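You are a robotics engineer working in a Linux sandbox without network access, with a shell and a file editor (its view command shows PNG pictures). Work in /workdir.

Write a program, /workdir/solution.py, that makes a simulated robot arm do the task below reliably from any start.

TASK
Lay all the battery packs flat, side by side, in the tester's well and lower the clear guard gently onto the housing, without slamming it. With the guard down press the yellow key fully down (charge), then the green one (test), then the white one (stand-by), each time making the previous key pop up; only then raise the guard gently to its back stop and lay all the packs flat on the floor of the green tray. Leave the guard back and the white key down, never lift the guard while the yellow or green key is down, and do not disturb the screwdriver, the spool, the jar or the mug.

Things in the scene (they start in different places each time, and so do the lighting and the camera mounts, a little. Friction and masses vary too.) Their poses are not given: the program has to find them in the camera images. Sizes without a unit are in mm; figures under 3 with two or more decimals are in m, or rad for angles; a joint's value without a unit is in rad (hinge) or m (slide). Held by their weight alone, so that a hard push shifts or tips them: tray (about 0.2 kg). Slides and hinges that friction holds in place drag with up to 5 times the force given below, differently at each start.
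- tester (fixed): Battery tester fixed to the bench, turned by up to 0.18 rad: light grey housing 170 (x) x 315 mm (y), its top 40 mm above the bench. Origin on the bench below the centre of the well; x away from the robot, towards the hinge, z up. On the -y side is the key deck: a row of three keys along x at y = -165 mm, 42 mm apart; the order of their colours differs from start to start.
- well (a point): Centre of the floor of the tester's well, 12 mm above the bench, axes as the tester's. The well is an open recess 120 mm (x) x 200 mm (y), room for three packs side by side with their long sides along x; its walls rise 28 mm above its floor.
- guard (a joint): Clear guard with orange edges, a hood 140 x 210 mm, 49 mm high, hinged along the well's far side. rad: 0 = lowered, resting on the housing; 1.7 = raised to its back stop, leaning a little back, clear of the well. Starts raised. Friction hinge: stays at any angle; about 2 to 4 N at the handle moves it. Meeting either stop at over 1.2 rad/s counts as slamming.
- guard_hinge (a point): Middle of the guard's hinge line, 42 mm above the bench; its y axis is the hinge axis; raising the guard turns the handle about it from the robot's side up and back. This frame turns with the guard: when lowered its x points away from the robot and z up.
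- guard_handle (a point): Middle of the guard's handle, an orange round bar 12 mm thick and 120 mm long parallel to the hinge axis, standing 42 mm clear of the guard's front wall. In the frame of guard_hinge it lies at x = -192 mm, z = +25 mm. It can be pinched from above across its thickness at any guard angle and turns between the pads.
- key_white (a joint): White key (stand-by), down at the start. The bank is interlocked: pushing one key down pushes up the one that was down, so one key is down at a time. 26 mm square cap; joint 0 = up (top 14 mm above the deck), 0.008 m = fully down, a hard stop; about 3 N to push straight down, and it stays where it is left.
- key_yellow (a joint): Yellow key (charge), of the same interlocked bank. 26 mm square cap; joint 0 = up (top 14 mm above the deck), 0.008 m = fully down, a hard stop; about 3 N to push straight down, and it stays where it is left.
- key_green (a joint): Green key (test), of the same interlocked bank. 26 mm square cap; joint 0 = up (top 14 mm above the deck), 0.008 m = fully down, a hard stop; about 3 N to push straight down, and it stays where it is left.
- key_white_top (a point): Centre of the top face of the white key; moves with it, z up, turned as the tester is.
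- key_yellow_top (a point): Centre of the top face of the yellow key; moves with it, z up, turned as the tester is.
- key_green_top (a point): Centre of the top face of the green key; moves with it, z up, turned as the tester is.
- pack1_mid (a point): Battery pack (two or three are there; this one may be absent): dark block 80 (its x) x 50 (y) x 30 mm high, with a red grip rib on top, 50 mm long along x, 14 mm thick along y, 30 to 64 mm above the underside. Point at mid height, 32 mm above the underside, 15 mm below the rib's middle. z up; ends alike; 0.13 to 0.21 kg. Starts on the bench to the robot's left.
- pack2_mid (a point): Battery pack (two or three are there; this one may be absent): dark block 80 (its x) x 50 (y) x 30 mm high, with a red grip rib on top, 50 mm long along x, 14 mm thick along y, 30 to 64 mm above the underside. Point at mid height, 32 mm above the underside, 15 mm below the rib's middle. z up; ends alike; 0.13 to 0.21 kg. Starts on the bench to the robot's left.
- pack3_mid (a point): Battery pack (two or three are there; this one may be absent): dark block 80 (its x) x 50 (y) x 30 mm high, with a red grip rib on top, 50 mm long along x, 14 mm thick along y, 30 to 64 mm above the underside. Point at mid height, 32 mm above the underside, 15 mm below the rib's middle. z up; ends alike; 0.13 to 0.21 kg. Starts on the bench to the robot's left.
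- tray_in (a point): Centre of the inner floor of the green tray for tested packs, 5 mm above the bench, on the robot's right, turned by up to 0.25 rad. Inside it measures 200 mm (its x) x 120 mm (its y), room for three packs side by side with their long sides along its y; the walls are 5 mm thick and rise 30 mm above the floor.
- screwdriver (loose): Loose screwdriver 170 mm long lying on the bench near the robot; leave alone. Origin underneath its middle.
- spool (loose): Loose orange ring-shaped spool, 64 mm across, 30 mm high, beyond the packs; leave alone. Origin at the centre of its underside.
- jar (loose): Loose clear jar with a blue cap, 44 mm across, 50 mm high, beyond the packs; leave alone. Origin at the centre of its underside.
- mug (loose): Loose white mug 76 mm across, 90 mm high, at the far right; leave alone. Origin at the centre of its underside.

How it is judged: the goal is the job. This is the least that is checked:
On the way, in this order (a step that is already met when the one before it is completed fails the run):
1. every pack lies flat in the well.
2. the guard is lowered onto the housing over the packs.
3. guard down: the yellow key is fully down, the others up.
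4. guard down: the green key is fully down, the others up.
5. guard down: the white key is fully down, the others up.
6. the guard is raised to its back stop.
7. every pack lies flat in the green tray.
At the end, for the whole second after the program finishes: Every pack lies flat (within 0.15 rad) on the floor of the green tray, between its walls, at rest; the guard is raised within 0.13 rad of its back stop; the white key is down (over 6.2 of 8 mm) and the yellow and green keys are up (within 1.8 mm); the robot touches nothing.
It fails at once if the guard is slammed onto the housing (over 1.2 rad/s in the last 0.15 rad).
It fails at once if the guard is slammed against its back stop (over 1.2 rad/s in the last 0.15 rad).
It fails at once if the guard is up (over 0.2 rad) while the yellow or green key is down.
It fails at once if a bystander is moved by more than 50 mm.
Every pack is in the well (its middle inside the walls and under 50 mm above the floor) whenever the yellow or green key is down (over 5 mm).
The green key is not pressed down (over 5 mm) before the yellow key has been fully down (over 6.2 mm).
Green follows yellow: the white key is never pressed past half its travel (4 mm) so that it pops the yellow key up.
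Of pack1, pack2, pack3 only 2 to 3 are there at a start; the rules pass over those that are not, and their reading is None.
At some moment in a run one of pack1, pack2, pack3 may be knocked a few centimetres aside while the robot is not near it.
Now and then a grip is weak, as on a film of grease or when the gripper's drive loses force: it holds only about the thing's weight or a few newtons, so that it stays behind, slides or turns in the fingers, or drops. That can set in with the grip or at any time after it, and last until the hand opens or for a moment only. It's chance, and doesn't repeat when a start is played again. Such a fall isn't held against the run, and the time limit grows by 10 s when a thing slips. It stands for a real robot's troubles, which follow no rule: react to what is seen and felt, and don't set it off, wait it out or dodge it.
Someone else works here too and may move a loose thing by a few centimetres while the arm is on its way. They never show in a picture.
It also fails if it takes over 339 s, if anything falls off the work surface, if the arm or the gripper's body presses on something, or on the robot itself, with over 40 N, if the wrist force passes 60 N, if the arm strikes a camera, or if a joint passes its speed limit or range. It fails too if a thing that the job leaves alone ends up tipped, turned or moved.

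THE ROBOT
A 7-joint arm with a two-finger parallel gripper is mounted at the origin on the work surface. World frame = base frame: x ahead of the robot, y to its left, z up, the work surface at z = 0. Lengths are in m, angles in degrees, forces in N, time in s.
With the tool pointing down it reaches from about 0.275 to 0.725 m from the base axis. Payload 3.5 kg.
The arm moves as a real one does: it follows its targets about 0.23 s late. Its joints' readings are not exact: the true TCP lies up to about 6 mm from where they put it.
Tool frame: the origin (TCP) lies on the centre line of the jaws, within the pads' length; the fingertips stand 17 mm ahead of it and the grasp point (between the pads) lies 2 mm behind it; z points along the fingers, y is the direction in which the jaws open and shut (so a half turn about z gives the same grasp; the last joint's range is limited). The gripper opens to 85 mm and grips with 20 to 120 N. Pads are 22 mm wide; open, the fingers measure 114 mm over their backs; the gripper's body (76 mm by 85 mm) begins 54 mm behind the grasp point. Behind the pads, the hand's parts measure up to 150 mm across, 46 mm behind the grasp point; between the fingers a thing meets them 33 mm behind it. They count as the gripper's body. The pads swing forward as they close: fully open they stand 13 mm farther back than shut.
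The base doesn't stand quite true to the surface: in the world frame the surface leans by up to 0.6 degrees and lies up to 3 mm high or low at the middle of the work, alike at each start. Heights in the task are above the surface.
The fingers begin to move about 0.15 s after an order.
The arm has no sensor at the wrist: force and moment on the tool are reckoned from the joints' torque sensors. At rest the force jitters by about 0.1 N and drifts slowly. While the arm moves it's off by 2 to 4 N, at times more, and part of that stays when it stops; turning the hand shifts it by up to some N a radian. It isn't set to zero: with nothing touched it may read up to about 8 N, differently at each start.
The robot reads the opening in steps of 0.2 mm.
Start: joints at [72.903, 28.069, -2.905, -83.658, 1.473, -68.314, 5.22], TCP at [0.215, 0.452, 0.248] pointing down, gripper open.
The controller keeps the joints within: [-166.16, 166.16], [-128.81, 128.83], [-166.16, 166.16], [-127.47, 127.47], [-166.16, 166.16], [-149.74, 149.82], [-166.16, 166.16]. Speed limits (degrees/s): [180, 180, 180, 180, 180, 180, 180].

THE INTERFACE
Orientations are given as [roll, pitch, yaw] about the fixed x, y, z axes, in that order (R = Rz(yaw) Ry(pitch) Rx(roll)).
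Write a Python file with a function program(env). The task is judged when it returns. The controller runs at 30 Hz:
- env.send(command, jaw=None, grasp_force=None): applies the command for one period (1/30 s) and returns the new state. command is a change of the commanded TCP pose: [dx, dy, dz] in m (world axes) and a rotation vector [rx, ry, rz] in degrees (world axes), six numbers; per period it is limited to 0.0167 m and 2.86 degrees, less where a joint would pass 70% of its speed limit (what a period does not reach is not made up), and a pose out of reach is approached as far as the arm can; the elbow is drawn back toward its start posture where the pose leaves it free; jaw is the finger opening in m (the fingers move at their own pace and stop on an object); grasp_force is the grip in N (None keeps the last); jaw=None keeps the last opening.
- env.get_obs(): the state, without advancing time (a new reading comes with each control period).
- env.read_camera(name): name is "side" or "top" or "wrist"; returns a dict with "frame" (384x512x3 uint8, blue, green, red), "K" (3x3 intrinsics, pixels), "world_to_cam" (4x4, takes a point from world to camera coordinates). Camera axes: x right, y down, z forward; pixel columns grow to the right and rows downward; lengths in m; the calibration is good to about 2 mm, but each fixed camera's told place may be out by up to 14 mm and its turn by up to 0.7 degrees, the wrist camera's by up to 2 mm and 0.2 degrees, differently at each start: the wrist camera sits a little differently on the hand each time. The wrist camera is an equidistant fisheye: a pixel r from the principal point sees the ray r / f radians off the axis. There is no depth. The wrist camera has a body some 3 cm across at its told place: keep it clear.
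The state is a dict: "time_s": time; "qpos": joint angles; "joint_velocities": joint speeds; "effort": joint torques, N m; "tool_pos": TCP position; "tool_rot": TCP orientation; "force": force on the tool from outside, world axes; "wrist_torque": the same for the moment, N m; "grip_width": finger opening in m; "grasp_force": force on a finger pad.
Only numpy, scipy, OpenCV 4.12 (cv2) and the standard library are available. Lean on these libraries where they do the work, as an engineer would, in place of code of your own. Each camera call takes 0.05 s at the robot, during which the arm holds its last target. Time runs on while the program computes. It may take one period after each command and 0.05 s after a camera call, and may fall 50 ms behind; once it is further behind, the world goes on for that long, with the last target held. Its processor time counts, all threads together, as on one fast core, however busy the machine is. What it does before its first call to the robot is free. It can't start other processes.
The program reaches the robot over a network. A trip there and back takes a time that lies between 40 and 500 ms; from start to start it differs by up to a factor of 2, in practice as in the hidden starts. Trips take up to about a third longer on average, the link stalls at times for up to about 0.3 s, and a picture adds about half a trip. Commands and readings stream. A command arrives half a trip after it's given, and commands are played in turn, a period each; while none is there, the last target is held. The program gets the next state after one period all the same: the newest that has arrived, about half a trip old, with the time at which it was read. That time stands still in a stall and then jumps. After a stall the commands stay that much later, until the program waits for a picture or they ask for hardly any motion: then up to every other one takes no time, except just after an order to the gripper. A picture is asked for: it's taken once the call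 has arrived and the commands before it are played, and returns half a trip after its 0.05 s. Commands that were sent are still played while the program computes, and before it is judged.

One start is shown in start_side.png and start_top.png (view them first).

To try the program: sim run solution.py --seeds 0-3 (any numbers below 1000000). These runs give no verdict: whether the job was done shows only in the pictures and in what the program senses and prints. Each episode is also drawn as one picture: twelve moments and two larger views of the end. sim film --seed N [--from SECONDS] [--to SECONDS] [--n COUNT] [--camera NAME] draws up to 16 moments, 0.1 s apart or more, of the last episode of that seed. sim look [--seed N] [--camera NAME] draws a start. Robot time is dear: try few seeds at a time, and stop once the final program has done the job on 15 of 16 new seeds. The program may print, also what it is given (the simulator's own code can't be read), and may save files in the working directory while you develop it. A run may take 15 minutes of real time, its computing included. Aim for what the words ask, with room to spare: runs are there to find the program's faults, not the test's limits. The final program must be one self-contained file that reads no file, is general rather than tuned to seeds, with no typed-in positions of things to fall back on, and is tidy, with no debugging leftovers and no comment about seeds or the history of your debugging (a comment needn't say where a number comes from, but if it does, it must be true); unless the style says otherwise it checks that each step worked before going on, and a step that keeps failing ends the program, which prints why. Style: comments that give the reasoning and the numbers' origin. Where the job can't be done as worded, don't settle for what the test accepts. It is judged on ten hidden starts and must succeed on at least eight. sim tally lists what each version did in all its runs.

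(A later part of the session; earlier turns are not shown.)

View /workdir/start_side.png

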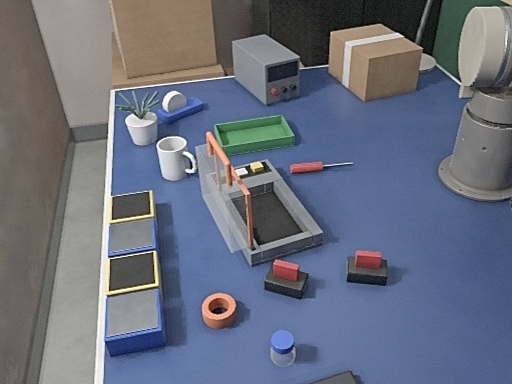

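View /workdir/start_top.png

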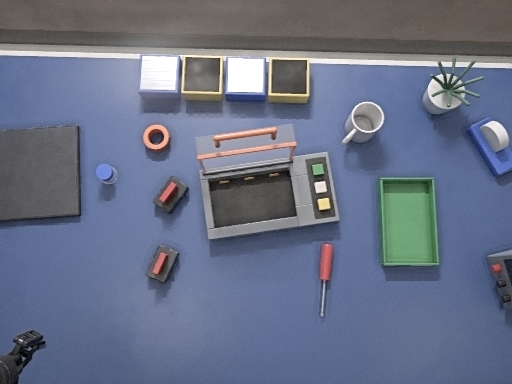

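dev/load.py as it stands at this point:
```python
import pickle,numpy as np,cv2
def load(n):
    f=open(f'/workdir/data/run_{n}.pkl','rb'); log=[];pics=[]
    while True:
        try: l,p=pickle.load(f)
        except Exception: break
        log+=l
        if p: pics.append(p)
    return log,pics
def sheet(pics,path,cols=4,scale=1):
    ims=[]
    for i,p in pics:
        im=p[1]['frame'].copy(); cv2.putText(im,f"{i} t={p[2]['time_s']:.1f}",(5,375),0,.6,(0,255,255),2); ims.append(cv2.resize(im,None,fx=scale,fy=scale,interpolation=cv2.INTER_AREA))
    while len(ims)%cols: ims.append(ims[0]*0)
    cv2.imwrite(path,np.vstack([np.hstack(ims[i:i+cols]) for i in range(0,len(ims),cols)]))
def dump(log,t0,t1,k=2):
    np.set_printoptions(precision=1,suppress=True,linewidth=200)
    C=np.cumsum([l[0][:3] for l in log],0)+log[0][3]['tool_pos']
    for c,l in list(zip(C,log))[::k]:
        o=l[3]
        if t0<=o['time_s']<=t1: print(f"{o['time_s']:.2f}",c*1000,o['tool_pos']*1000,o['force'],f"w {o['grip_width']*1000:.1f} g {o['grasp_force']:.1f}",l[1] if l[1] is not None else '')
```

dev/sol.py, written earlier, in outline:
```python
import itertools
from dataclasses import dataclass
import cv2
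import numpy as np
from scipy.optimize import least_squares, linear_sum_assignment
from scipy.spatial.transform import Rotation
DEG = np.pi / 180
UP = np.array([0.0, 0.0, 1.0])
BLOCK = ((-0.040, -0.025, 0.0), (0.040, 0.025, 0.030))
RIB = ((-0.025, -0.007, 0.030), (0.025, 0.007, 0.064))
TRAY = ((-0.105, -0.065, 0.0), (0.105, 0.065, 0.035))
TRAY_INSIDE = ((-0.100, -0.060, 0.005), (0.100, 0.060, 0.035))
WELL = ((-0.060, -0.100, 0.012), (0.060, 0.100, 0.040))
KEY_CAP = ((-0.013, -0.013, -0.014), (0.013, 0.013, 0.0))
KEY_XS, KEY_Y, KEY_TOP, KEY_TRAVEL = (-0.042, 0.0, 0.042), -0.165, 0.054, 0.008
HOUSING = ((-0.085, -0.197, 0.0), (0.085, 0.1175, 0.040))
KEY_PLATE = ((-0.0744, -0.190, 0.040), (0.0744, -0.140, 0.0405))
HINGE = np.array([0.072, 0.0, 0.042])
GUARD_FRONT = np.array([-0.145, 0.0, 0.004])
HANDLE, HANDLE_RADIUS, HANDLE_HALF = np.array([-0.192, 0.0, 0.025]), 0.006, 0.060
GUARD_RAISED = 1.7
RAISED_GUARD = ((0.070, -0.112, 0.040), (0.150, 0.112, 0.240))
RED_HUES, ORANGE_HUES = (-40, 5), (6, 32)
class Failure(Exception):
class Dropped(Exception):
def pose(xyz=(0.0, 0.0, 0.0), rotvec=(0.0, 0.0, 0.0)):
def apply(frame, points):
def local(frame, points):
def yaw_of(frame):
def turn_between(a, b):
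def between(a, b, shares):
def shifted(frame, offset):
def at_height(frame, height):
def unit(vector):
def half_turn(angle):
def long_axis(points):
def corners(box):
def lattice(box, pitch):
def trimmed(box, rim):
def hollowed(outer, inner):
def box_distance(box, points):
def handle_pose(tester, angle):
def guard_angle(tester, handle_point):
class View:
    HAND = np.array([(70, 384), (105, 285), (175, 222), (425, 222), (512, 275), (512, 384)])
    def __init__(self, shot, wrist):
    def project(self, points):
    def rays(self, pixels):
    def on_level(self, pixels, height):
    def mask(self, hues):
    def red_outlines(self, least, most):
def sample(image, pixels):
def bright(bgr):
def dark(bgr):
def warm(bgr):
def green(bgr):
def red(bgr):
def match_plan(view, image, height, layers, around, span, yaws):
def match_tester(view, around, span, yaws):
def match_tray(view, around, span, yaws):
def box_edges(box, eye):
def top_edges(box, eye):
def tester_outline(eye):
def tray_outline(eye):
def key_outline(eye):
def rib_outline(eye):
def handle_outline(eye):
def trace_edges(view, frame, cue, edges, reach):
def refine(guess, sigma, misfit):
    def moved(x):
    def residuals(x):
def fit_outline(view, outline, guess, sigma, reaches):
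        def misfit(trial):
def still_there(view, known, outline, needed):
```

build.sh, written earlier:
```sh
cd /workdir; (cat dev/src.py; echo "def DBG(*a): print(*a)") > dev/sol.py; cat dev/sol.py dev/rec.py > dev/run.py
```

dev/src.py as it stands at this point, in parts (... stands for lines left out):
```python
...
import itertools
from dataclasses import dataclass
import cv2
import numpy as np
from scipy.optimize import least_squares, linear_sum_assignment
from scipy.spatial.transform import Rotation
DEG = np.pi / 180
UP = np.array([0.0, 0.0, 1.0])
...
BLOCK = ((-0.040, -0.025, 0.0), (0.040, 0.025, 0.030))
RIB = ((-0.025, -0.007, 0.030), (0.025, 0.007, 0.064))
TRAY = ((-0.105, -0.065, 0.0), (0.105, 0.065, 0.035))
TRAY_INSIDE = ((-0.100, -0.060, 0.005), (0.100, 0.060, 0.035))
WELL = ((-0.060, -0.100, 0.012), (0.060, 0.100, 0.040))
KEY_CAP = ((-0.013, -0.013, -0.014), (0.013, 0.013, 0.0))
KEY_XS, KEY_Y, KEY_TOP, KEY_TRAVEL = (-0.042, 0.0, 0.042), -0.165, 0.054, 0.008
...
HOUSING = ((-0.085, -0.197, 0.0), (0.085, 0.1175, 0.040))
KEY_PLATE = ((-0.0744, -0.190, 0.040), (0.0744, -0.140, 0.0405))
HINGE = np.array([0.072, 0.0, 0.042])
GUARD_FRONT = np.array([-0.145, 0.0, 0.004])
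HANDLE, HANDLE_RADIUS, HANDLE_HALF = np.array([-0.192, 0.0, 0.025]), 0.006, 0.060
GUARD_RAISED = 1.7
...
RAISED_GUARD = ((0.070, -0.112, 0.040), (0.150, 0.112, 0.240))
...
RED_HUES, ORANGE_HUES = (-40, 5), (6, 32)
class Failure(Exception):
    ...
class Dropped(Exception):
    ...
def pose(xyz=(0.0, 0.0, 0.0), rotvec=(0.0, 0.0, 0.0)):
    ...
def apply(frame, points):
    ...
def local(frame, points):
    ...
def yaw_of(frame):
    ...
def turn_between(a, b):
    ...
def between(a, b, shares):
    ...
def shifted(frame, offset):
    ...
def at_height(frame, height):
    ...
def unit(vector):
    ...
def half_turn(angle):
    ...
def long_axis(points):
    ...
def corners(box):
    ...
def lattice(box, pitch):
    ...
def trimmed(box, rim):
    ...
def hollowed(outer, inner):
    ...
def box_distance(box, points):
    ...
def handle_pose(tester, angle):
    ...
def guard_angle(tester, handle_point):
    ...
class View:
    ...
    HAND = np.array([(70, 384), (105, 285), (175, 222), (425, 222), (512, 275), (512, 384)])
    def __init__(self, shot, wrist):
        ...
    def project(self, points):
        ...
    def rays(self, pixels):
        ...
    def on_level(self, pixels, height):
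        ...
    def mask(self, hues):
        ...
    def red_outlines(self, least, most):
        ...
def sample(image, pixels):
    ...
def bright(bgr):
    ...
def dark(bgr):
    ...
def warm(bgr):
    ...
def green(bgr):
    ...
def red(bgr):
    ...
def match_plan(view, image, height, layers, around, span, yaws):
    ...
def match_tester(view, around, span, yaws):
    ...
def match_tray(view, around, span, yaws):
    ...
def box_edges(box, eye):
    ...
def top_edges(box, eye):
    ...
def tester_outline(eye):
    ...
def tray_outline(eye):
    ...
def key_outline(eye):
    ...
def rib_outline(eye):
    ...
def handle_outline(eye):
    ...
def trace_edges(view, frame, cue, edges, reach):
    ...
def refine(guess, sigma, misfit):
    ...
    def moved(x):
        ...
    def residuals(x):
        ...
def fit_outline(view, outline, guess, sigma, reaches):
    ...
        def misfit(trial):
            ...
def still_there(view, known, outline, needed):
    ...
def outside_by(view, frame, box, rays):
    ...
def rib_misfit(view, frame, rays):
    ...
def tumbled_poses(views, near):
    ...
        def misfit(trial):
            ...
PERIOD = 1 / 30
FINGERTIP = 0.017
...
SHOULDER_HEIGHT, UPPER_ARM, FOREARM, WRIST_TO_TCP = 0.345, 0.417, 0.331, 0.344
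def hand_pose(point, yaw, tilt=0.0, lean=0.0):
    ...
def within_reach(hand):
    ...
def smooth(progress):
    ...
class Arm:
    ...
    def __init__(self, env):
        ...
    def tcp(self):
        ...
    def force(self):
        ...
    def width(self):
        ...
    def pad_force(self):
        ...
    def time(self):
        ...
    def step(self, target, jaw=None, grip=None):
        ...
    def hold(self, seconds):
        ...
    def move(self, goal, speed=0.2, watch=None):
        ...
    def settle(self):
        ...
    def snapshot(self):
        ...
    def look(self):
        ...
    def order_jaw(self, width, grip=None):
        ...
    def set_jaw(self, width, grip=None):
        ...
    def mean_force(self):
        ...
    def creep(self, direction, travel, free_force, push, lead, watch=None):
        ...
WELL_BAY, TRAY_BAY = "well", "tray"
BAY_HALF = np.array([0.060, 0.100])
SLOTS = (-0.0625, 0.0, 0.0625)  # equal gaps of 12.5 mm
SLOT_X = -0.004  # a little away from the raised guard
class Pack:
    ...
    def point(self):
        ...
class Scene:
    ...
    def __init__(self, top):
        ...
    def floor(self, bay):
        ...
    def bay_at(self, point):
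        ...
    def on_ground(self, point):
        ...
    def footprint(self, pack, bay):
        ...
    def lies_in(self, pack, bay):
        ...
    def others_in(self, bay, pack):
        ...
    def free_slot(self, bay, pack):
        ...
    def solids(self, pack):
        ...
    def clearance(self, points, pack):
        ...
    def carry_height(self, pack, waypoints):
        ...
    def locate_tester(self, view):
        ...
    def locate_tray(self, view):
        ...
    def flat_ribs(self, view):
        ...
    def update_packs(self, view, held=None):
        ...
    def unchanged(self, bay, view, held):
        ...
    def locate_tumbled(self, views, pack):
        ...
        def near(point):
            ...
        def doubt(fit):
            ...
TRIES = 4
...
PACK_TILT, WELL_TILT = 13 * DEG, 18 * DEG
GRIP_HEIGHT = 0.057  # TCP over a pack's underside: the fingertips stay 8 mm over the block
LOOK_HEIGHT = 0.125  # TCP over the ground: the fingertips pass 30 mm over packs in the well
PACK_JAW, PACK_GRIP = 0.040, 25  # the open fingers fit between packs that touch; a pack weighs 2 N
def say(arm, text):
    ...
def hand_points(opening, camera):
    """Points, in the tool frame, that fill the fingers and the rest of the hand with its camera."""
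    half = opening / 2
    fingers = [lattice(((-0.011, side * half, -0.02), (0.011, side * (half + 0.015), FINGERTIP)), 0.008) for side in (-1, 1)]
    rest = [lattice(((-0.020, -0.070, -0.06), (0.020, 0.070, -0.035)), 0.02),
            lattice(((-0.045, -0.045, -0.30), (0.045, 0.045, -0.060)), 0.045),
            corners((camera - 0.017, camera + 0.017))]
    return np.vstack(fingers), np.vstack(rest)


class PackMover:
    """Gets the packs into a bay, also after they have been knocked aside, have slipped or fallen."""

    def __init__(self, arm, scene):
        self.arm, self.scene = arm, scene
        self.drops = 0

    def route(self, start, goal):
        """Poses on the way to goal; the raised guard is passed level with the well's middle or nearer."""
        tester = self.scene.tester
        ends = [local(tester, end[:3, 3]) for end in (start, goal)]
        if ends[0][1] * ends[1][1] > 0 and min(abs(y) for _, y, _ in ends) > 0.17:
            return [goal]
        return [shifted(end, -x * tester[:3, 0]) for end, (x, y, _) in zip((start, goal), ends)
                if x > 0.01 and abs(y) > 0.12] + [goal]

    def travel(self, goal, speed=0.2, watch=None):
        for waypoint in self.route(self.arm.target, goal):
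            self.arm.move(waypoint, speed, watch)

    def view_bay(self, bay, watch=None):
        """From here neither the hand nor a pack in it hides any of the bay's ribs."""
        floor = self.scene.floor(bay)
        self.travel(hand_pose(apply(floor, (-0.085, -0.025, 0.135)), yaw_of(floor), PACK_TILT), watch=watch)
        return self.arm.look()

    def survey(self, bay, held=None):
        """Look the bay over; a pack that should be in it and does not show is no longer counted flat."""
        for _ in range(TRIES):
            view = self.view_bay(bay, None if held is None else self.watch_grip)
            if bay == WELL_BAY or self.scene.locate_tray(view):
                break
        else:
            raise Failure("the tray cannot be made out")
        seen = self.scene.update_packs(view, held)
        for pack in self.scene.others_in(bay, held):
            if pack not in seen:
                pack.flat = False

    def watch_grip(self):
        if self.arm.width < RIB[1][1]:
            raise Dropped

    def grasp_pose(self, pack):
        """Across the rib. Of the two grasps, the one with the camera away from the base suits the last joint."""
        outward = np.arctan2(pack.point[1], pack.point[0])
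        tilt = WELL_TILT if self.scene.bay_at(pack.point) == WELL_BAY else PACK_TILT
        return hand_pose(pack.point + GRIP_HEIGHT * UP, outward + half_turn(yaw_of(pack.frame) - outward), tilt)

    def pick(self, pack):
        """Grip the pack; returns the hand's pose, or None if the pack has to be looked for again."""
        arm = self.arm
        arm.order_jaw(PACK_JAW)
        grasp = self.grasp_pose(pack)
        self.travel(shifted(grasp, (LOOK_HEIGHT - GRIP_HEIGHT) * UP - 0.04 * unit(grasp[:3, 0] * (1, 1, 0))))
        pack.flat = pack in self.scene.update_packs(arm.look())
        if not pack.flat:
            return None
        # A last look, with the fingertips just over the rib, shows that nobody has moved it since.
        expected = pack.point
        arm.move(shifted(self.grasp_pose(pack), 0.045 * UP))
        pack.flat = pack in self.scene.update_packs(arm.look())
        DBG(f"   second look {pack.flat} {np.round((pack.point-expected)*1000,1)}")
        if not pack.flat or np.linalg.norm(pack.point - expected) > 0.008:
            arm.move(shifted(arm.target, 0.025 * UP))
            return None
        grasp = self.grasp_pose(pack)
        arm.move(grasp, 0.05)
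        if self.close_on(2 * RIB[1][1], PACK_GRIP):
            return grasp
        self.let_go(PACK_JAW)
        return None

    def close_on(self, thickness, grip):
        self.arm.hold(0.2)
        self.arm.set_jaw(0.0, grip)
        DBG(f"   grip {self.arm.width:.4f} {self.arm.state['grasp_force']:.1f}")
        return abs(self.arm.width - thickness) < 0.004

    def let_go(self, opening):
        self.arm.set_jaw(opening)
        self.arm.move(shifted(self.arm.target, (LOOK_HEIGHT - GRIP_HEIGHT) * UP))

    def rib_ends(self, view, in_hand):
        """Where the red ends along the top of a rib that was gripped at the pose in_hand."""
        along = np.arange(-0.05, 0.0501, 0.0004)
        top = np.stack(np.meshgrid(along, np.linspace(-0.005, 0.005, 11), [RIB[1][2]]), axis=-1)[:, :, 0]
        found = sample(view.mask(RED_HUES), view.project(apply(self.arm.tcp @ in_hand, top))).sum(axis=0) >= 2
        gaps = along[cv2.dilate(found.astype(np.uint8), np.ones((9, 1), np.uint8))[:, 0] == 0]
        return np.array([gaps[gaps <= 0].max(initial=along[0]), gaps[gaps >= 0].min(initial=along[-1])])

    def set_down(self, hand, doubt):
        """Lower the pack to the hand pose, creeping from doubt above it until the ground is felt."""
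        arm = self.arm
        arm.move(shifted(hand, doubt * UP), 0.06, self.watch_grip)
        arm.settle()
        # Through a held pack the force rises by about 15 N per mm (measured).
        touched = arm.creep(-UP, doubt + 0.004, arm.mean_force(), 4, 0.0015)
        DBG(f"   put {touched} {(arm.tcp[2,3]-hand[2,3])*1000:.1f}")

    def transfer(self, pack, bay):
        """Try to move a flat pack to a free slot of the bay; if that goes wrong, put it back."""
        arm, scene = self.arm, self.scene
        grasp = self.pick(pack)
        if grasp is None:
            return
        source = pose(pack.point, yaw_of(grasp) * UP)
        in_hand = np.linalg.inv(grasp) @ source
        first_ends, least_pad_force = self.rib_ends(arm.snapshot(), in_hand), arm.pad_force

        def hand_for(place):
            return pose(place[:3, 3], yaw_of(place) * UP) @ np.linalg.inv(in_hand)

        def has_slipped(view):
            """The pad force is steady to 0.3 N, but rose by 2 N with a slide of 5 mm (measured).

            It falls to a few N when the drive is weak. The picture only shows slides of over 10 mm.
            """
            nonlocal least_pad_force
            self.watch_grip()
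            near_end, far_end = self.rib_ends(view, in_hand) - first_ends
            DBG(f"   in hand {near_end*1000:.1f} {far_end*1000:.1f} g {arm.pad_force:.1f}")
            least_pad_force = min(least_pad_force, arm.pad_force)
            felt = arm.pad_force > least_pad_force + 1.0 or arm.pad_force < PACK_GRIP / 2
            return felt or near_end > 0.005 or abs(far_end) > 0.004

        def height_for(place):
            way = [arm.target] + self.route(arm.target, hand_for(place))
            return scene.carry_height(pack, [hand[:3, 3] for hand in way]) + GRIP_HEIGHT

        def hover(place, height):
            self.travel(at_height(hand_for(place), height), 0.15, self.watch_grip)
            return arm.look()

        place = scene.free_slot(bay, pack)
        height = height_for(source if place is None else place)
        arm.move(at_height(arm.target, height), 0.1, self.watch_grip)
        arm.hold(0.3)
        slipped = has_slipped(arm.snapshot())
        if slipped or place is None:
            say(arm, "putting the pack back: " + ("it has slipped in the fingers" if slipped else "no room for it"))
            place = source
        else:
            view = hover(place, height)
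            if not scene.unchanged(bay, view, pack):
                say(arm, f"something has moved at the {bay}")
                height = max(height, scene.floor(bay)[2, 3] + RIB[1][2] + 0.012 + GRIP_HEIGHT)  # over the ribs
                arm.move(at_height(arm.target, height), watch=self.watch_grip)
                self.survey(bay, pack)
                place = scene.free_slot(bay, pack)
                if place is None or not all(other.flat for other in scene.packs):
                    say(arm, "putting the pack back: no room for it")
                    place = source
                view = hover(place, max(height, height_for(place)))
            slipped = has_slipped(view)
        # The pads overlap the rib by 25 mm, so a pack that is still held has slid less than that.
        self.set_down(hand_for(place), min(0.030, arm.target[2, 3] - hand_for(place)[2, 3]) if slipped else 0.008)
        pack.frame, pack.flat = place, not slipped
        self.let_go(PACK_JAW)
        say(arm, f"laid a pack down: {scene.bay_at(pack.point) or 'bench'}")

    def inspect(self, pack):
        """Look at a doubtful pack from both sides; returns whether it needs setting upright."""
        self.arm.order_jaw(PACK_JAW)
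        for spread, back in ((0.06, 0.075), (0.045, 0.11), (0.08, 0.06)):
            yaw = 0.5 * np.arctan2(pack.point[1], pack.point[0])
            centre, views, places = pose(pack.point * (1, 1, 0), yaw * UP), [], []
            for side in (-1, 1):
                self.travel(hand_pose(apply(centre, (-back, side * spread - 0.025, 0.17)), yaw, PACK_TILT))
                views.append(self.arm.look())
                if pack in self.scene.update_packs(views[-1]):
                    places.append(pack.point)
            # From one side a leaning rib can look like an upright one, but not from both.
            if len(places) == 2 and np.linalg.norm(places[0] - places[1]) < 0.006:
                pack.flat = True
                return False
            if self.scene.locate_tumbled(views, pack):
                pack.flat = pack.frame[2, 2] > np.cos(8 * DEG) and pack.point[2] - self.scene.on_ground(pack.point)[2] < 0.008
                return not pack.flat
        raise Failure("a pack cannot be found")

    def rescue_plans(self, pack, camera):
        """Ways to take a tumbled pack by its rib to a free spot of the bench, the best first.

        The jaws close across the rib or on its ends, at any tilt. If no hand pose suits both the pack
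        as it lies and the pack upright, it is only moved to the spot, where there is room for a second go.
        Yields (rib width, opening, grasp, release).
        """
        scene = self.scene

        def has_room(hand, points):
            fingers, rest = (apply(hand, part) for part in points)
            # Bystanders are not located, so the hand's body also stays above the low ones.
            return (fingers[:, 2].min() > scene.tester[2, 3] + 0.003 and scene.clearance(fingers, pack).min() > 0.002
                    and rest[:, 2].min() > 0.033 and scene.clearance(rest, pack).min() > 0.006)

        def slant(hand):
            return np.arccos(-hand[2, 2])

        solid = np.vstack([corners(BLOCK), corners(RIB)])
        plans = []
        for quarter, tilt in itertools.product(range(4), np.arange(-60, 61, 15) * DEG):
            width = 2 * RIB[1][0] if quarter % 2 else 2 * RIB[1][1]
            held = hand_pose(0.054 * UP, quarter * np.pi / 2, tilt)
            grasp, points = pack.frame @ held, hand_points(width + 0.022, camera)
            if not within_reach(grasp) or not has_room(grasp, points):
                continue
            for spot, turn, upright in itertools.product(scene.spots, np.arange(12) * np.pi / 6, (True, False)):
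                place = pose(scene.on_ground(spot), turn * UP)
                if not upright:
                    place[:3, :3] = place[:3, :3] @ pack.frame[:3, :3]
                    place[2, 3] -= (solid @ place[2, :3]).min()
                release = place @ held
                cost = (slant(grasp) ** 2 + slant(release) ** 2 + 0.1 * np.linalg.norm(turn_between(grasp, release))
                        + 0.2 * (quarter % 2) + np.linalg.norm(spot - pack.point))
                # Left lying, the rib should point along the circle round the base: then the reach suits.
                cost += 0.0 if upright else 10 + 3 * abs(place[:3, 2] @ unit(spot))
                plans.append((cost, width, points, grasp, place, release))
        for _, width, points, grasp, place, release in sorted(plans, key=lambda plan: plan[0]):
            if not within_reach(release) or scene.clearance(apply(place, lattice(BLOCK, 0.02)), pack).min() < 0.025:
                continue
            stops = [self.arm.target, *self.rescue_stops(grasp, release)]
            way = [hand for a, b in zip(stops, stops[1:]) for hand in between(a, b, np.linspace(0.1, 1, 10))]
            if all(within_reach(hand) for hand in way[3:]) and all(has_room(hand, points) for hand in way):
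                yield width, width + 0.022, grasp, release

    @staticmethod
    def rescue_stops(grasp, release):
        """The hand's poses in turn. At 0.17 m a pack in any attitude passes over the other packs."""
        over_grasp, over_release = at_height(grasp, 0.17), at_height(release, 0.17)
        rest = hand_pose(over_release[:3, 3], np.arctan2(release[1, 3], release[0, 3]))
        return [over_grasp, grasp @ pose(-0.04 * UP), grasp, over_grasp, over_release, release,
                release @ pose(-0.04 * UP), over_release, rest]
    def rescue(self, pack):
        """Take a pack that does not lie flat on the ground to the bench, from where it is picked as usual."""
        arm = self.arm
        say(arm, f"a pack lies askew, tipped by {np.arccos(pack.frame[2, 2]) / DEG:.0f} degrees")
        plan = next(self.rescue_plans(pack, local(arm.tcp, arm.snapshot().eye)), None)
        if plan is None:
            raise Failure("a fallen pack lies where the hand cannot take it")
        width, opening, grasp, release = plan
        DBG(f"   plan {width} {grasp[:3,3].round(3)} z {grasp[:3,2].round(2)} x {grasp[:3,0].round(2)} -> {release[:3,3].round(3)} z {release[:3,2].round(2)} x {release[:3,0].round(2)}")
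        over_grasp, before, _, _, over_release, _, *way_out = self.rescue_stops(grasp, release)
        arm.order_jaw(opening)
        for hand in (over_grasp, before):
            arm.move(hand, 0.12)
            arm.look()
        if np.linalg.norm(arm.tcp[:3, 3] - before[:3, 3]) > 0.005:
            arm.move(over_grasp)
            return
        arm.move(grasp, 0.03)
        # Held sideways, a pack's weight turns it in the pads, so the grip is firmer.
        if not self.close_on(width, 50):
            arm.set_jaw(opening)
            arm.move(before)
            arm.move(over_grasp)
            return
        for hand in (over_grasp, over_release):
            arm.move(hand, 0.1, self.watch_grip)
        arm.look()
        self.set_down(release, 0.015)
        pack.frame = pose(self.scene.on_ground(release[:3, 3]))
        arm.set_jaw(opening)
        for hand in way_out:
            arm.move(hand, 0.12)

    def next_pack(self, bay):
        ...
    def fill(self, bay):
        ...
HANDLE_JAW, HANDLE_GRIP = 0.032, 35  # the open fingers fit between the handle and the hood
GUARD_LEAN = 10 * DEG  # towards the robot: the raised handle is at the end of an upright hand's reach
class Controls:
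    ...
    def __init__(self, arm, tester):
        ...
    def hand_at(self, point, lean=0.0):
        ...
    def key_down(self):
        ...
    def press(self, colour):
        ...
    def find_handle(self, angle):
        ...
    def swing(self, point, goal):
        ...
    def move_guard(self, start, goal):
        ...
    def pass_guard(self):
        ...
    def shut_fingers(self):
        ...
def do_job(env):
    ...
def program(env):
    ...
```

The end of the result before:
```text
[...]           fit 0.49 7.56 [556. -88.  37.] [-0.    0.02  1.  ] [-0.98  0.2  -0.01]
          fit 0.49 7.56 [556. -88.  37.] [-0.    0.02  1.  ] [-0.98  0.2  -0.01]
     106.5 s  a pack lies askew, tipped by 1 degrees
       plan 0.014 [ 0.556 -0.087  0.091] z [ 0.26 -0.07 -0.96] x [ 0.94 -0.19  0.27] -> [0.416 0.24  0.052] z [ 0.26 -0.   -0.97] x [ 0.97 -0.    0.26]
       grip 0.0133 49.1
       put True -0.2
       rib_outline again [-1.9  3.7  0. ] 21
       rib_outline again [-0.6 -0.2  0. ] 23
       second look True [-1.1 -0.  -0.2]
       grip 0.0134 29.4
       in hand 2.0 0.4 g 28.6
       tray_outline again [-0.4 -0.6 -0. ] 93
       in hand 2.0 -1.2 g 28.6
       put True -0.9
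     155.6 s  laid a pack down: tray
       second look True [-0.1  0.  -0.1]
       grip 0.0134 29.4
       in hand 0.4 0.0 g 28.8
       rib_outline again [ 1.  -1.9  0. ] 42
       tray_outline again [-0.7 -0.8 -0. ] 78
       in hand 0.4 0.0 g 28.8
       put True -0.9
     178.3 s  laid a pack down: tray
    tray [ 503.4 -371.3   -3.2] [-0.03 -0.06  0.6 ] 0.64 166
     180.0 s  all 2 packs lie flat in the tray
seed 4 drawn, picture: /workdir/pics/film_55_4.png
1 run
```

```bash
cd /workdir; mk(){ (cat dev/sol.py dev/drop.py; echo "DROPS=$2; TRAYTOO=$3"; cat dev/rec.py) > dev/$1.py; }
mk d1 "[0.135,0.122,0.098,0.088]" False; mk d2 "[-0.085,-0.205,-0.32]" True
sim run dev/d1.py --seeds 3 > data/o1.txt 2>&1 & sim run dev/d2.py --seeds 2 > data/o2.txt 2>&1; wait; grep -v -e blob -e again -e "second look T" -e "in hand" data/o1.txt data/o2.txt -h
```

```text
seed 3: ran (52.18 s, 0.17 s of it while the program computed)
  peaks (forces smoothed over 0.04 s; joint_speed as a share of its limit): {'wrist_N': 10.25, 'joint_speed': 0.46}; upsets: ['pack1 was moved 25 mm at 1.3 s', 'pack3 knocked at 32.3 s']
  printed:
    REC /workdir/data/run_99447.pkl
       resync [1.3 0.2 4.2] [  16.   30.  -16. -105.   14.  -33.  -10.]
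    tester [ 5.633e+02  1.700e+01 -1.000e-01] [0.02 0.08 1.22] 0.71 335
       grip 0.0136 25.0
    INDUCED DROP at 0.135
       put True 21.3
      22.4 s  laid a pack down: well
       grip 0.0134 29.4
    INDUCED DROP at 0.122
      35.6 s  something has moved at the well
       put True 17.4
      46.1 s  laid a pack down: well
      50.8 s  all 2 packs lie flat in the well
seed 3 drawn, picture: /workdir/pics/film_56_3.png
1 run
seed 2: ran (63.98 s, 1.12 s of it while the program computed)
  peaks (forces smoothed over 0.04 s; joint_speed as a share of its limit): {'wrist_N': 13.6, 'joint_speed': 0.43}; upsets: ['pack1 was moved 19 mm at 5.7 s', 'pack2 knocked at 54.7 s']
  printed:
    REC /workdir/data/run_63503.pkl
       resync [1.3 0.1 4.2] [  25.   34.  -18. -101.   10.  -34.    9.]
    tester [579.2  38.3  -1. ] [-0.06 -0.16 -6.69] 0.67 364
       grip 0.0136 27.0
       put True -4.8
      24.5 s  laid a pack down: well
       grip 0.0134 29.5
       put True -0.4
      42.3 s  laid a pack down: well
      43.8 s  all 2 packs lie flat in the well
    tray [ 503.2 -333.4   -1.7] [-0.05 -0.03  5.02] 0.93 168
       grip 0.0134 30.1
    INDUCED DROP at -0.085
      54.4 s  the pack has slipped out of the fingers
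    
          fit 0.44 7.38 [570. -43.  41.] [ 0.09  0.91 -0.4 ] [-1.    0.07 -0.07]
          fit 0.43 7.38 [571. -43.  40.] [ 0.08  0.91 -0.4 ] [-1.    0.06 -0.05]
          fit 0.43 7.38 [572. -43.  40.] [ 0.07  0.91 -0.4 ] [ 1.   -0.06  0.03]
          fit 0.43 7.39 [571. -43.  40.] [ 0.08  0.91 -0.4 ] [-1.    0.06 -0.05]
      61.4 s  a pack lies askew, tipped by 114 degrees
    Stopped: a fallen pack lies where the hand cannot take it
seed 2 drawn, picture: /workdir/pics/film_57_2.png
1 run
```

```bash
cd /workdir; cat data/o2.txt | head -20; python3 - <<'E'
import sys; sys.path.insert(0,'/workdir/dev')
from load import *
log,pics=load(63503)
sheet(list(enumerate(pics))[-8:],'data/m.png',4,0.95)
dump(log,19.5,24,4)
E
```

View /workdir/data/m.png

```text
seed 2: ran (63.98 s, 1.12 s of it while the program computed)
  peaks (forces smoothed over 0.04 s; joint_speed as a share of its limit): {'wrist_N': 13.6, 'joint_speed': 0.43}; upsets: ['pack1 was moved 19 mm at 5.7 s', 'pack2 knocked at 54.7 s']
  printed:
    REC /workdir/data/run_63503.pkl
       resync [1.3 0.1 4.2] [  25.   34.  -18. -101.   10.  -34.    9.]
    tester [579.2  38.3  -1. ] [-0.06 -0.16 -6.69] 0.67 364
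       blob [599.8 228.9  -1. ] 29.3 0.66 0.54 46
       blob [599.7 228.4  -1.4] 30.6 -0.51 0.66 31
       rib_outline again [-3.2  2.   0. ] 3
       second look True [-0.1 -0.5 -0.5]
       grip 0.0136 27.0
       in hand 0.4 0.0 g 26.6
       in hand 0.0 -0.4 g 26.0
       put True -4.8
      24.5 s  laid a pack down: well
       blob [419.8 238.2  -1.1] -33.8 0.12 0.47 45
       blob [420.  238.2  -1.3] -33.6 -0.16 0.68 39
       second look True [ 0.2  0.  -0.2]
       grip 0.0134 29.5
       in hand 0.8 0.0 g 27.7
19.55 [566.6 -23.4  64.9] [567.9 -23.3  69.7] [-2.5 -1.  -6.2] w 13.6 g 26.0 
19.70 [566.6 -23.4  64.6] [567.9 -23.3  69.4] [-2.7 -1.1 -6.1] w 13.6 g 26.0 
19.83 [566.6 -23.4  64.4] [567.9 -23.3  69.2] [-2.6 -1.  -6.1] w 13.6 g 26.0 
19.97 [566.6 -23.4  64.1] [567.9 -23.3  68.9] [-2.4 -0.7 -6.5] w 13.6 g 26.0 
20.10 [566.6 -23.4  63.9] [567.9 -23.3  68.7] [-2.7 -1.1 -6.7] w 13.6 g 26.0 
20.23 [566.6 -23.4  63.6] [567.9 -23.3  68.4] [-2.7 -1.  -6.9] w 13.6 g 26.0 
20.37 [566.6 -23.4  63.4] [567.9 -23.3  68.1] [-2.8 -1.2 -7. ] w 13.6 g 26.0 
20.49 [566.6 -23.4  63.1] [567.9 -23.3  67.9] [-2.6 -1.2 -7. ] w 13.6 g 26.0 
20.62 [566.6 -23.4  62.8] [567.9 -23.3  67.7] [-2.6 -1.3 -7.1] w 13.6 g 26.0 
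20.77 [566.6 -23.4  62.6] [567.9 -23.3  67.3] [-2.6 -1.4 -7.1] w 13.6 g 26.0 
20.91 [566.6 -23.4  62.3] [567.9 -23.3  67.1] [-2.7 -1.5 -6.9] w 13.6 g 26.0 
21.04 [566.6 -23.4  62.1] [567.9 -23.3  66.8] [-2.6 -1.  -7.1] w 13.6 g 26.0 
21.16 [566.6 -23.4  61.9] [568.  -23.3  66.7] [-2.9 -1.  -5.5] w 13.6 g 26.1 
21.28 [566.6 -23.4  61.8] [568.1 -23.4  66.7] [-3.5 -1.  -3.6] w 13.6 g 26.0 
21.41 [566.6 -23.4  61.7] [568.2 -23.4  66.5] [-3.  -1.3 -3.2] w 13.6 g 26.0 
21.56 [566.6 -23.4  61.4] [568.2 -23.4  66.2] [-2.6 -1.5 -2.9] w 13.6 g 26.0 
21.70 [566.6 -23.4  61.3] [568.2 -23.4  66. ] [-2.1 -1.8 -2.6] w 13.6 g 26.0 
21.83 [566.6 -23.4  61. ] [568.1 -23.4  65.8] [-1.9 -2.1 -3. ] w 13.6 g 26.0 
21.97 [566.6 -23.4  60.7] [568.  -23.4  65.5] [-2.  -2.7 -2.7] w 13.6 g 26.0 
22.11 [566.6 -23.4  60.5] [567.9 -23.3  65.3] [-1.9 -2.8 -2.9] w 13.6 g 26.0 
22.24 [566.6 -23.4  60.3] [567.8 -23.3  65. ] [-1.9 -2.6 -2.7] w 13.6 g 26.0 
22.36 [566.6 -23.4  60. ] [567.8 -23.3  64.8] [-2.2 -2.7 -2.6] w 13.6 g 26.0 
22.51 [566.6 -23.4  59.7] [567.8 -23.3  64.5] [-2.5 -3.2 -2.7] w 13.6 g 26.0 
22.62 [566.6 -23.4  59.5] [567.9 -23.3  64.3] [-2.5 -3.5 -3. ] w 13.6 g 26.0 
22.77 [566.6 -23.4  59.2] [567.9 -23.3  64. ] [-2.6 -3.6 -2.6] w 13.6 g 26.0 
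22.90 [566.6 -23.4  59. ] [567.9 -23.3  63.8] [-2.5 -3.4 -2.6] w 13.6 g 26.0 
23.02 [566.6 -23.4  58.8] [567.9 -23.3  63.5] [-2.5 -3.3 -2.4] w 13.6 g 26.0 
23.18 [566.6 -23.4  60. ] [568.  -23.3  63.3] [-2.8 -3.4 -2.2] w 13.6 g 26.0 
23.30 [566.6 -23.4  60. ] [568.  -23.3  63.1] [-2.8 -3.2 -1.9] w 13.6 g 26.0 
23.43 [566.6 -23.4  60. ] [568.  -23.3  62.9] [-2.6 -3.2 -2.7] w 13.6 g 25.9 
23.57 [566.6 -23.4  60. ] [567.8 -23.1  62.8] [-2.7 -2.5 -4. ] w 29.4 g 0.0 
23.70 [566.6 -23.4  60. ] [567.3 -23.1  62.6] [-2.8 -2.4 -4.5] w 40.0 g 0.0 
23.82 [566.6 -23.4  60. ] [567.3 -23.2  62.9] [-2.9 -2.7 -4.3] w 40.0 g 0.0 
23.96 [566.6 -23.4  67. ] [567.5 -23.1  63.5] [-2.5 -2.4 -4. ] w 40.0 g 0.0
```

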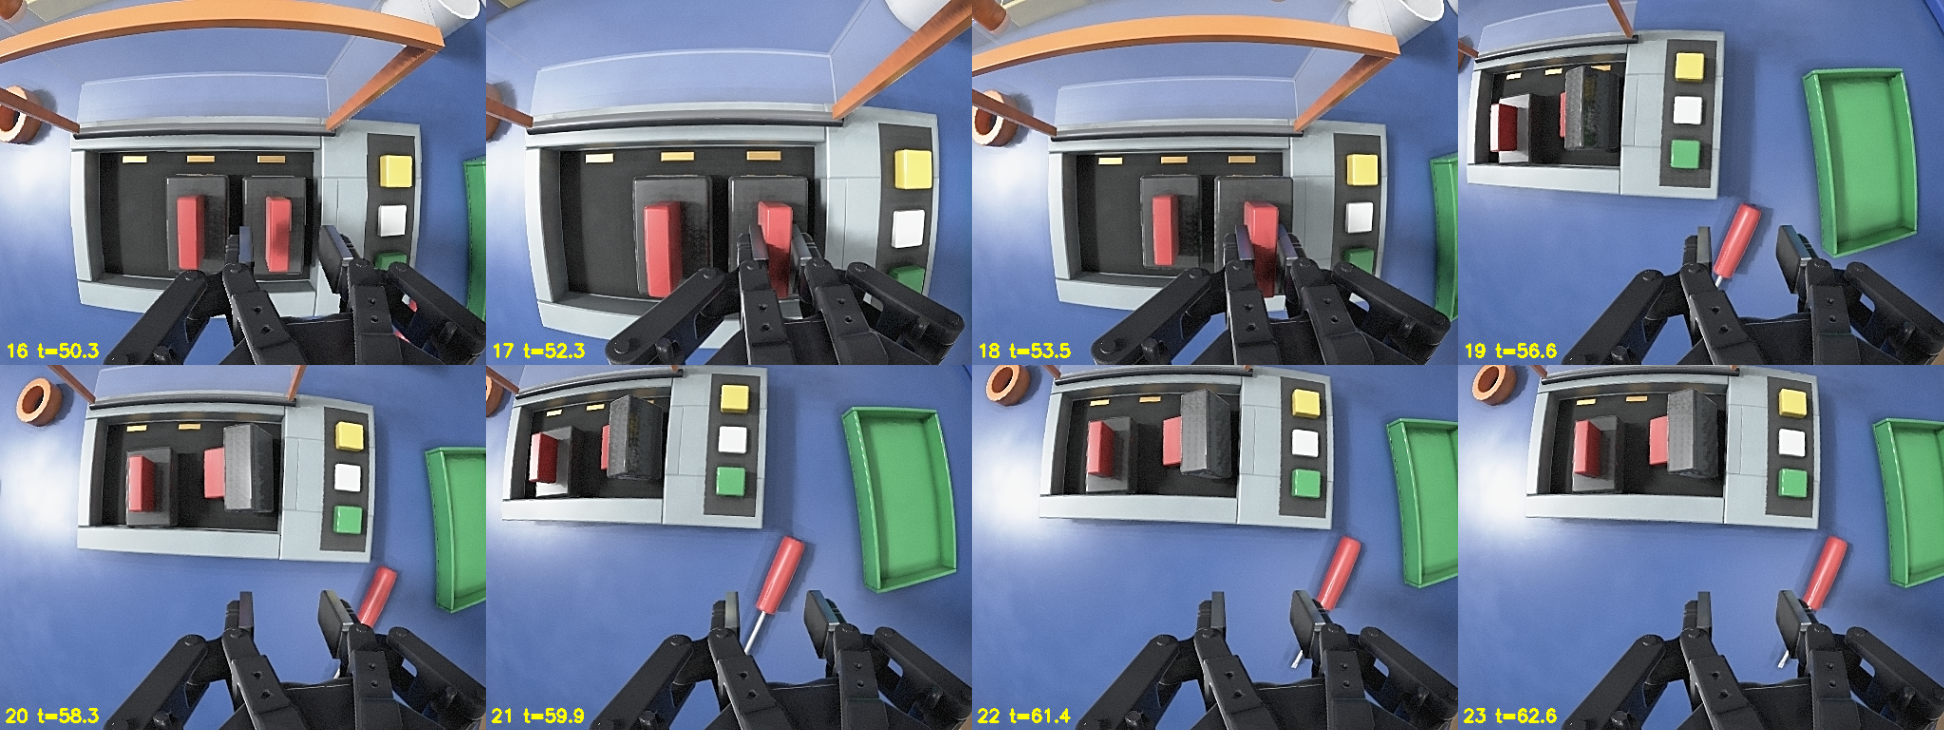

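```bash
cd /workdir; python3 - <<'E'
s=open('dev/src.py').read()
def rep(a,b):
    global s
    assert s.count(a)==1,(s.count(a),a); s=s.replace(a,b)
a=s.index("    def rescue_plans("); b=s.index("    @staticmethod\n    def rescue_stops")
s=s[:a]+'''    def has_room(self, hand, points, pack):
        """Bystanders are not located, so the hand's body also stays above the low ones."""
        fingers, rest = (apply(hand, part) for part in points)
        return (fingers[:, 2].min() > self.scene.tester[2, 3] + 0.003 and rest[:, 2].min() > 0.033
                and self.scene.clearance(fingers, pack).min() > 0.002 and self.scene.clearance(rest, pack).min() > 0.006)

    def resting_places(self, pack):
        """(cost, pose) of the pack on the free spots of the bench: upright or, second best, on its side or end."""
        up = pack.frame[2, :3] * (1, 1, 0)
        face = np.where(np.abs(up) == np.abs(up).max(), np.copysign(1.0, up), 0.0)
        lying = pose(np.abs(face) @ BLOCK[1] * UP, np.pi / 2 * np.cross(face, UP))
        for spot, turn, upright in itertools.product(self.scene.spots, np.arange(12) * np.pi / 6, (True, False)):
            place = pose(self.scene.on_ground(spot), turn * UP) @ (np.eye(4) if upright else lying)
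            if self.scene.clearance(apply(place, lattice(BLOCK, 0.02)), pack).min() > 0.025:
                # For the second go the reach suits best if the rib points along a circle round the base.
                yield np.linalg.norm(spot - pack.point) + (0 if upright else 10 + 3 * abs(place[:3, 2] @ unit(spot))), place

    def plan_rescue(self, pack, camera):
        """The best way to take a tumbled pack to the bench, as (width, opening, grasp, release), or None."""
        plans, places = [], list(self.resting_places(pack))
        tip = pose(FINGERTIP * UP)
        # The jaws may close somewhat askew: they then turn the pack to themselves.
        for (extra, width, held), askew in itertools.product(rescue_holds(), np.arange(-2, 3) * 12 * DEG):
            grasp = pack.frame @ held @ tip @ pose(rotvec=(askew, 0.0, 0.0)) @ np.linalg.inv(tip)
            if slant(grasp) > 65 * DEG or not within_reach(grasp):
                continue
            opening = width + 0.022 + 0.02 * abs(askew)
            points = hand_points(opening, camera)
            if self.has_room(grasp, points, pack):
                for cost, place in places:
                    release = place @ held
                    turning = 3 - np.sum(grasp[:3, :3] * release[:3, :3])
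                    cost += extra + 2 * abs(askew) + slant(grasp) ** 2 + slant(release) ** 2 + 0.1 * turning
                    plans.append((cost, width, opening, points, grasp, release))
        for _, width, opening, points, grasp, release in sorted(plans, key=lambda plan: plan[0]):
            if slant(release) > 65 * DEG or not within_reach(release):
                continue
            stops = [self.arm.target, *self.rescue_stops(grasp, release)]
            way = [hand for a, b in zip(stops, stops[1:]) for hand in between(a, b, np.linspace(0.125, 1, 8))]
            if all(within_reach(hand) for hand in way[2:]) and all(self.has_room(hand, points, pack) for hand in way):
                return width, opening, grasp, release
        return None

'''+s[b:]
rep("plan = next(self.rescue_plans(pack, local(arm.tcp, arm.snapshot().eye)), None)","plan = self.plan_rescue(pack, local(arm.tcp, arm.snapshot().eye))")
rep('''class PackMover:''','''def slant(hand):
    return np.arccos(np.clip(-hand[2, 2], -1, 1))


def rescue_holds():
    """(extra cost, width, hand pose in the pack's frame) of the ways to hold a pack that has tumbled."""
    for quarter, tilt in itertools.product(range(4), np.arange(-60, 61, 15) * DEG):
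        on_ends = quarter % 2
        yield 0.2 * on_ends, 2 * RIB[1][1 - on_ends], hand_pose(0.054 * UP, quarter * np.pi / 2, tilt)
    # Across the block's thickness at a long side, the fingertips stopping 4 mm short of the rib.
    for side, yaw, tilt in itertools.product((-1, 1), (0.0, np.pi), np.arange(-15, 16, 15) * DEG):
        edge = pose((0.0, side * 0.028, BLOCK[1][2] / 2), (-side * np.pi / 2, 0.0, 0.0))
        yield 0.2, BLOCK[1][2], edge @ hand_pose(np.zeros(3), yaw, tilt)


class PackMover:''')
rep("""        self.set_down(release, 0.015)
        pack.frame = pose(self.scene.on_ground(release[:3, 3]))
""","""        self.set_down(release, 0.015)
        pack.frame = pose(self.scene.on_ground(release[:3, 3]))
""")
rep("""            yaw = 0.5 * np.arctan2(pack.point[1], pack.point[0])
""","""            yaw = 0.5 * np.arctan2(pack.point[1], pack.point[0])
""")
open('dev/src.py','w').write(s)
E
sh dev/build.sh; cat > dev/t4.py <<'E'
import sys,time; sys.path.insert(0,'/workdir/dev')
from load import *
import sol
from sol import *
np.set_printoptions(precision=2,suppress=True,linewidth=200)
log,pics=load(63503)
s=Scene(View(pics[0][1],False)); s.locate_tester(View(pics[2][1],True))
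a=Arm.__new__(Arm); m=PackMover(a,s); cam=np.array([.083,-.025,-.125])
def rest(F,x,y,z,yaw,rv):
    T=pose(rotvec=yaw*UP)@pose(rotvec=np.array(rv)*DEG); P=apply(T,np.vstack([corners(BLOCK),corners(RIB)])); c=apply(T,(0,0,.015))
    return F@shifted(T,(x-c[0],y-c[1],z-P[:,2].min()))
W=s.tester; Y=s.floor(TRAY_BAY)
cases=[('114 well, neighbour',rest(W,-.004,-.068,.012,0,(-114,0,0)),W@pose((-.004,.02,.012))),
('114 well from +y',rest(W,-.004,.068,.012,0,(114,0,0)),W@pose((-.004,-.0625,.012))),
('90 well',rest(W,-.004,-.075,.012,0,(-90,0,0)),W@pose((-.004,.01,.012))),
('lean well',rest(W,-.004,-.075,.012,0,(-34,0,0)),W@pose((-.004,.0,.012))),
('lean well +y',rest(W,-.004,.075,.012,0,(34,0,0)),W@pose((-.004,.0,.012))),
('lean outside',rest(W,-.02,.14,0,0,(-50,0,0)),W@pose((-.004,.0,.012))),
('side outside',rest(W,-.02,.16,0,0,(-90,0,0)),W@pose((-.004,.0,.012))),
('114 outside',rest(W,-.02,.16,0,0,(-114,0,0)),W@pose((-.004,.0,.012))),
('114 beyond keys',rest(W,-.04,-.235,0,-.7,(114,0,0)),W@pose((-.004,.0,.012))),
('90 beyond keys',rest(W,-.04,-.235,0,-.7,(90,0,0)),W@pose((-.004,.0,.012))),
('on end',rest(W,-.04,-.24,0,-1.2,(0,90,0)),W@pose((-.004,.0,.012))),
('on keys',rest(W,-.03,-.165,.05,-.5,(8,0,0)),W@pose((-.004,.0,.012))),
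('tray wall',rest(Y,-.03,0,0,0,(0,22,0)),Y@pose((-.004,-.0625,0))),
('tray on end',rest(Y,-.02,0,0,0,(0,90,0)),Y@pose((-.004,-.0625,0))),
]+[(f'bench side {y}',rest(W,-.15,.22,0,y,(90,0,0)),W@pose((-.004,.0,.012))) for y in np.arange(0,6.2,.8)]
for n,T,O in cases:
    s.packs[0].frame=T; s.packs[1].frame=O
    yaw=.5*np.arctan2(T[1,3],T[0,3]); a.target=hand_pose(apply(pose(T[:3,3]*(1,1,0),yaw*UP),(-.075,.035,.17)),yaw,PACK_TILT)
    t=time.time(); p=m.plan_rescue(s.packs[0],cam)
    print(f'{n:22s}',round(time.time()-t,1),None if p is None else (p[0],round(p[1],3),round(slant(p[2])/DEG),round(slant(p[3])/DEG),p[3][:3,3]))
E
python3 dev/t4.py
```

```text
tester [579.2  38.3  -1. ] [-0.06 -0.16 -6.69] 0.67 364
114 well, neighbour    0.1 None
114 well from +y       0.2 None
90 well                0.1 None
lean well              0.5 (0.05, np.float64(0.076), 22, 15, array([0.59, 0.24, 0.05]))
lean well +y           0.4 (0.05, np.float64(0.076), 22, 15, array([0.59, 0.24, 0.05]))
lean outside           0.4 (0.05, np.float64(0.072), 20, 30, array([0.59, 0.24, 0.05]))
side outside           0.3 (0.03, np.float64(0.056), 12, 0, array([0.42, 0.25, 0.05]))
114 outside            0.2 (0.03, np.float64(0.052), 24, 0, array([0.42, 0.25, 0.05]))
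114 beyond keys        0.3 (0.03, np.float64(0.052), 24, 0, array([0.44, 0.23, 0.05]))
90 beyond keys         0.3 (0.03, np.float64(0.056), 12, 0, array([0.44, 0.23, 0.05]))
on end                 0.2 (0.014, np.float64(0.036), 30, 60, array([0.59, 0.24, 0.05]))
on keys                0.5 (0.014, np.float64(0.036), 8, 0, array([0.59, 0.24, 0.05]))
tray wall              0.5 (0.014, np.float64(0.036), 7, 15, array([0.43, 0.24, 0.05]))
tray on end            0.1 None
bench side 0.0         0.5 (0.05, np.float64(0.072), 30, 60, array([0.59, 0.24, 0.05]))
bench side 0.8         0.6 (0.05, np.float64(0.072), 30, 60, array([0.59, 0.24, 0.05]))
bench side 1.6         0.3 (0.03, np.float64(0.052), 0, 0, array([0.44, 0.23, 0.05]))
bench side 2.4000000000000004 0.3 (0.03, np.float64(0.052), 0, 0, array([0.42, 0.25, 0.05]))
bench side 3.2         0.4 (0.05, np.float64(0.072), 30, 60, array([0.59, 0.24, 0.05]))
bench side 4.0         1.0 (0.03, np.float64(0.052), 0, 0, array([0.42, 0.25, 0.05]))
bench side 4.800000000000001 0.3 (0.03, np.float64(0.052), 0, 0, array([0.42, 0.25, 0.05]))
bench side 5.6000000000000005 0.3 (0.03, np.float64(0.052), 0, 0, array([0.44, 0.23, 0.05]))
```

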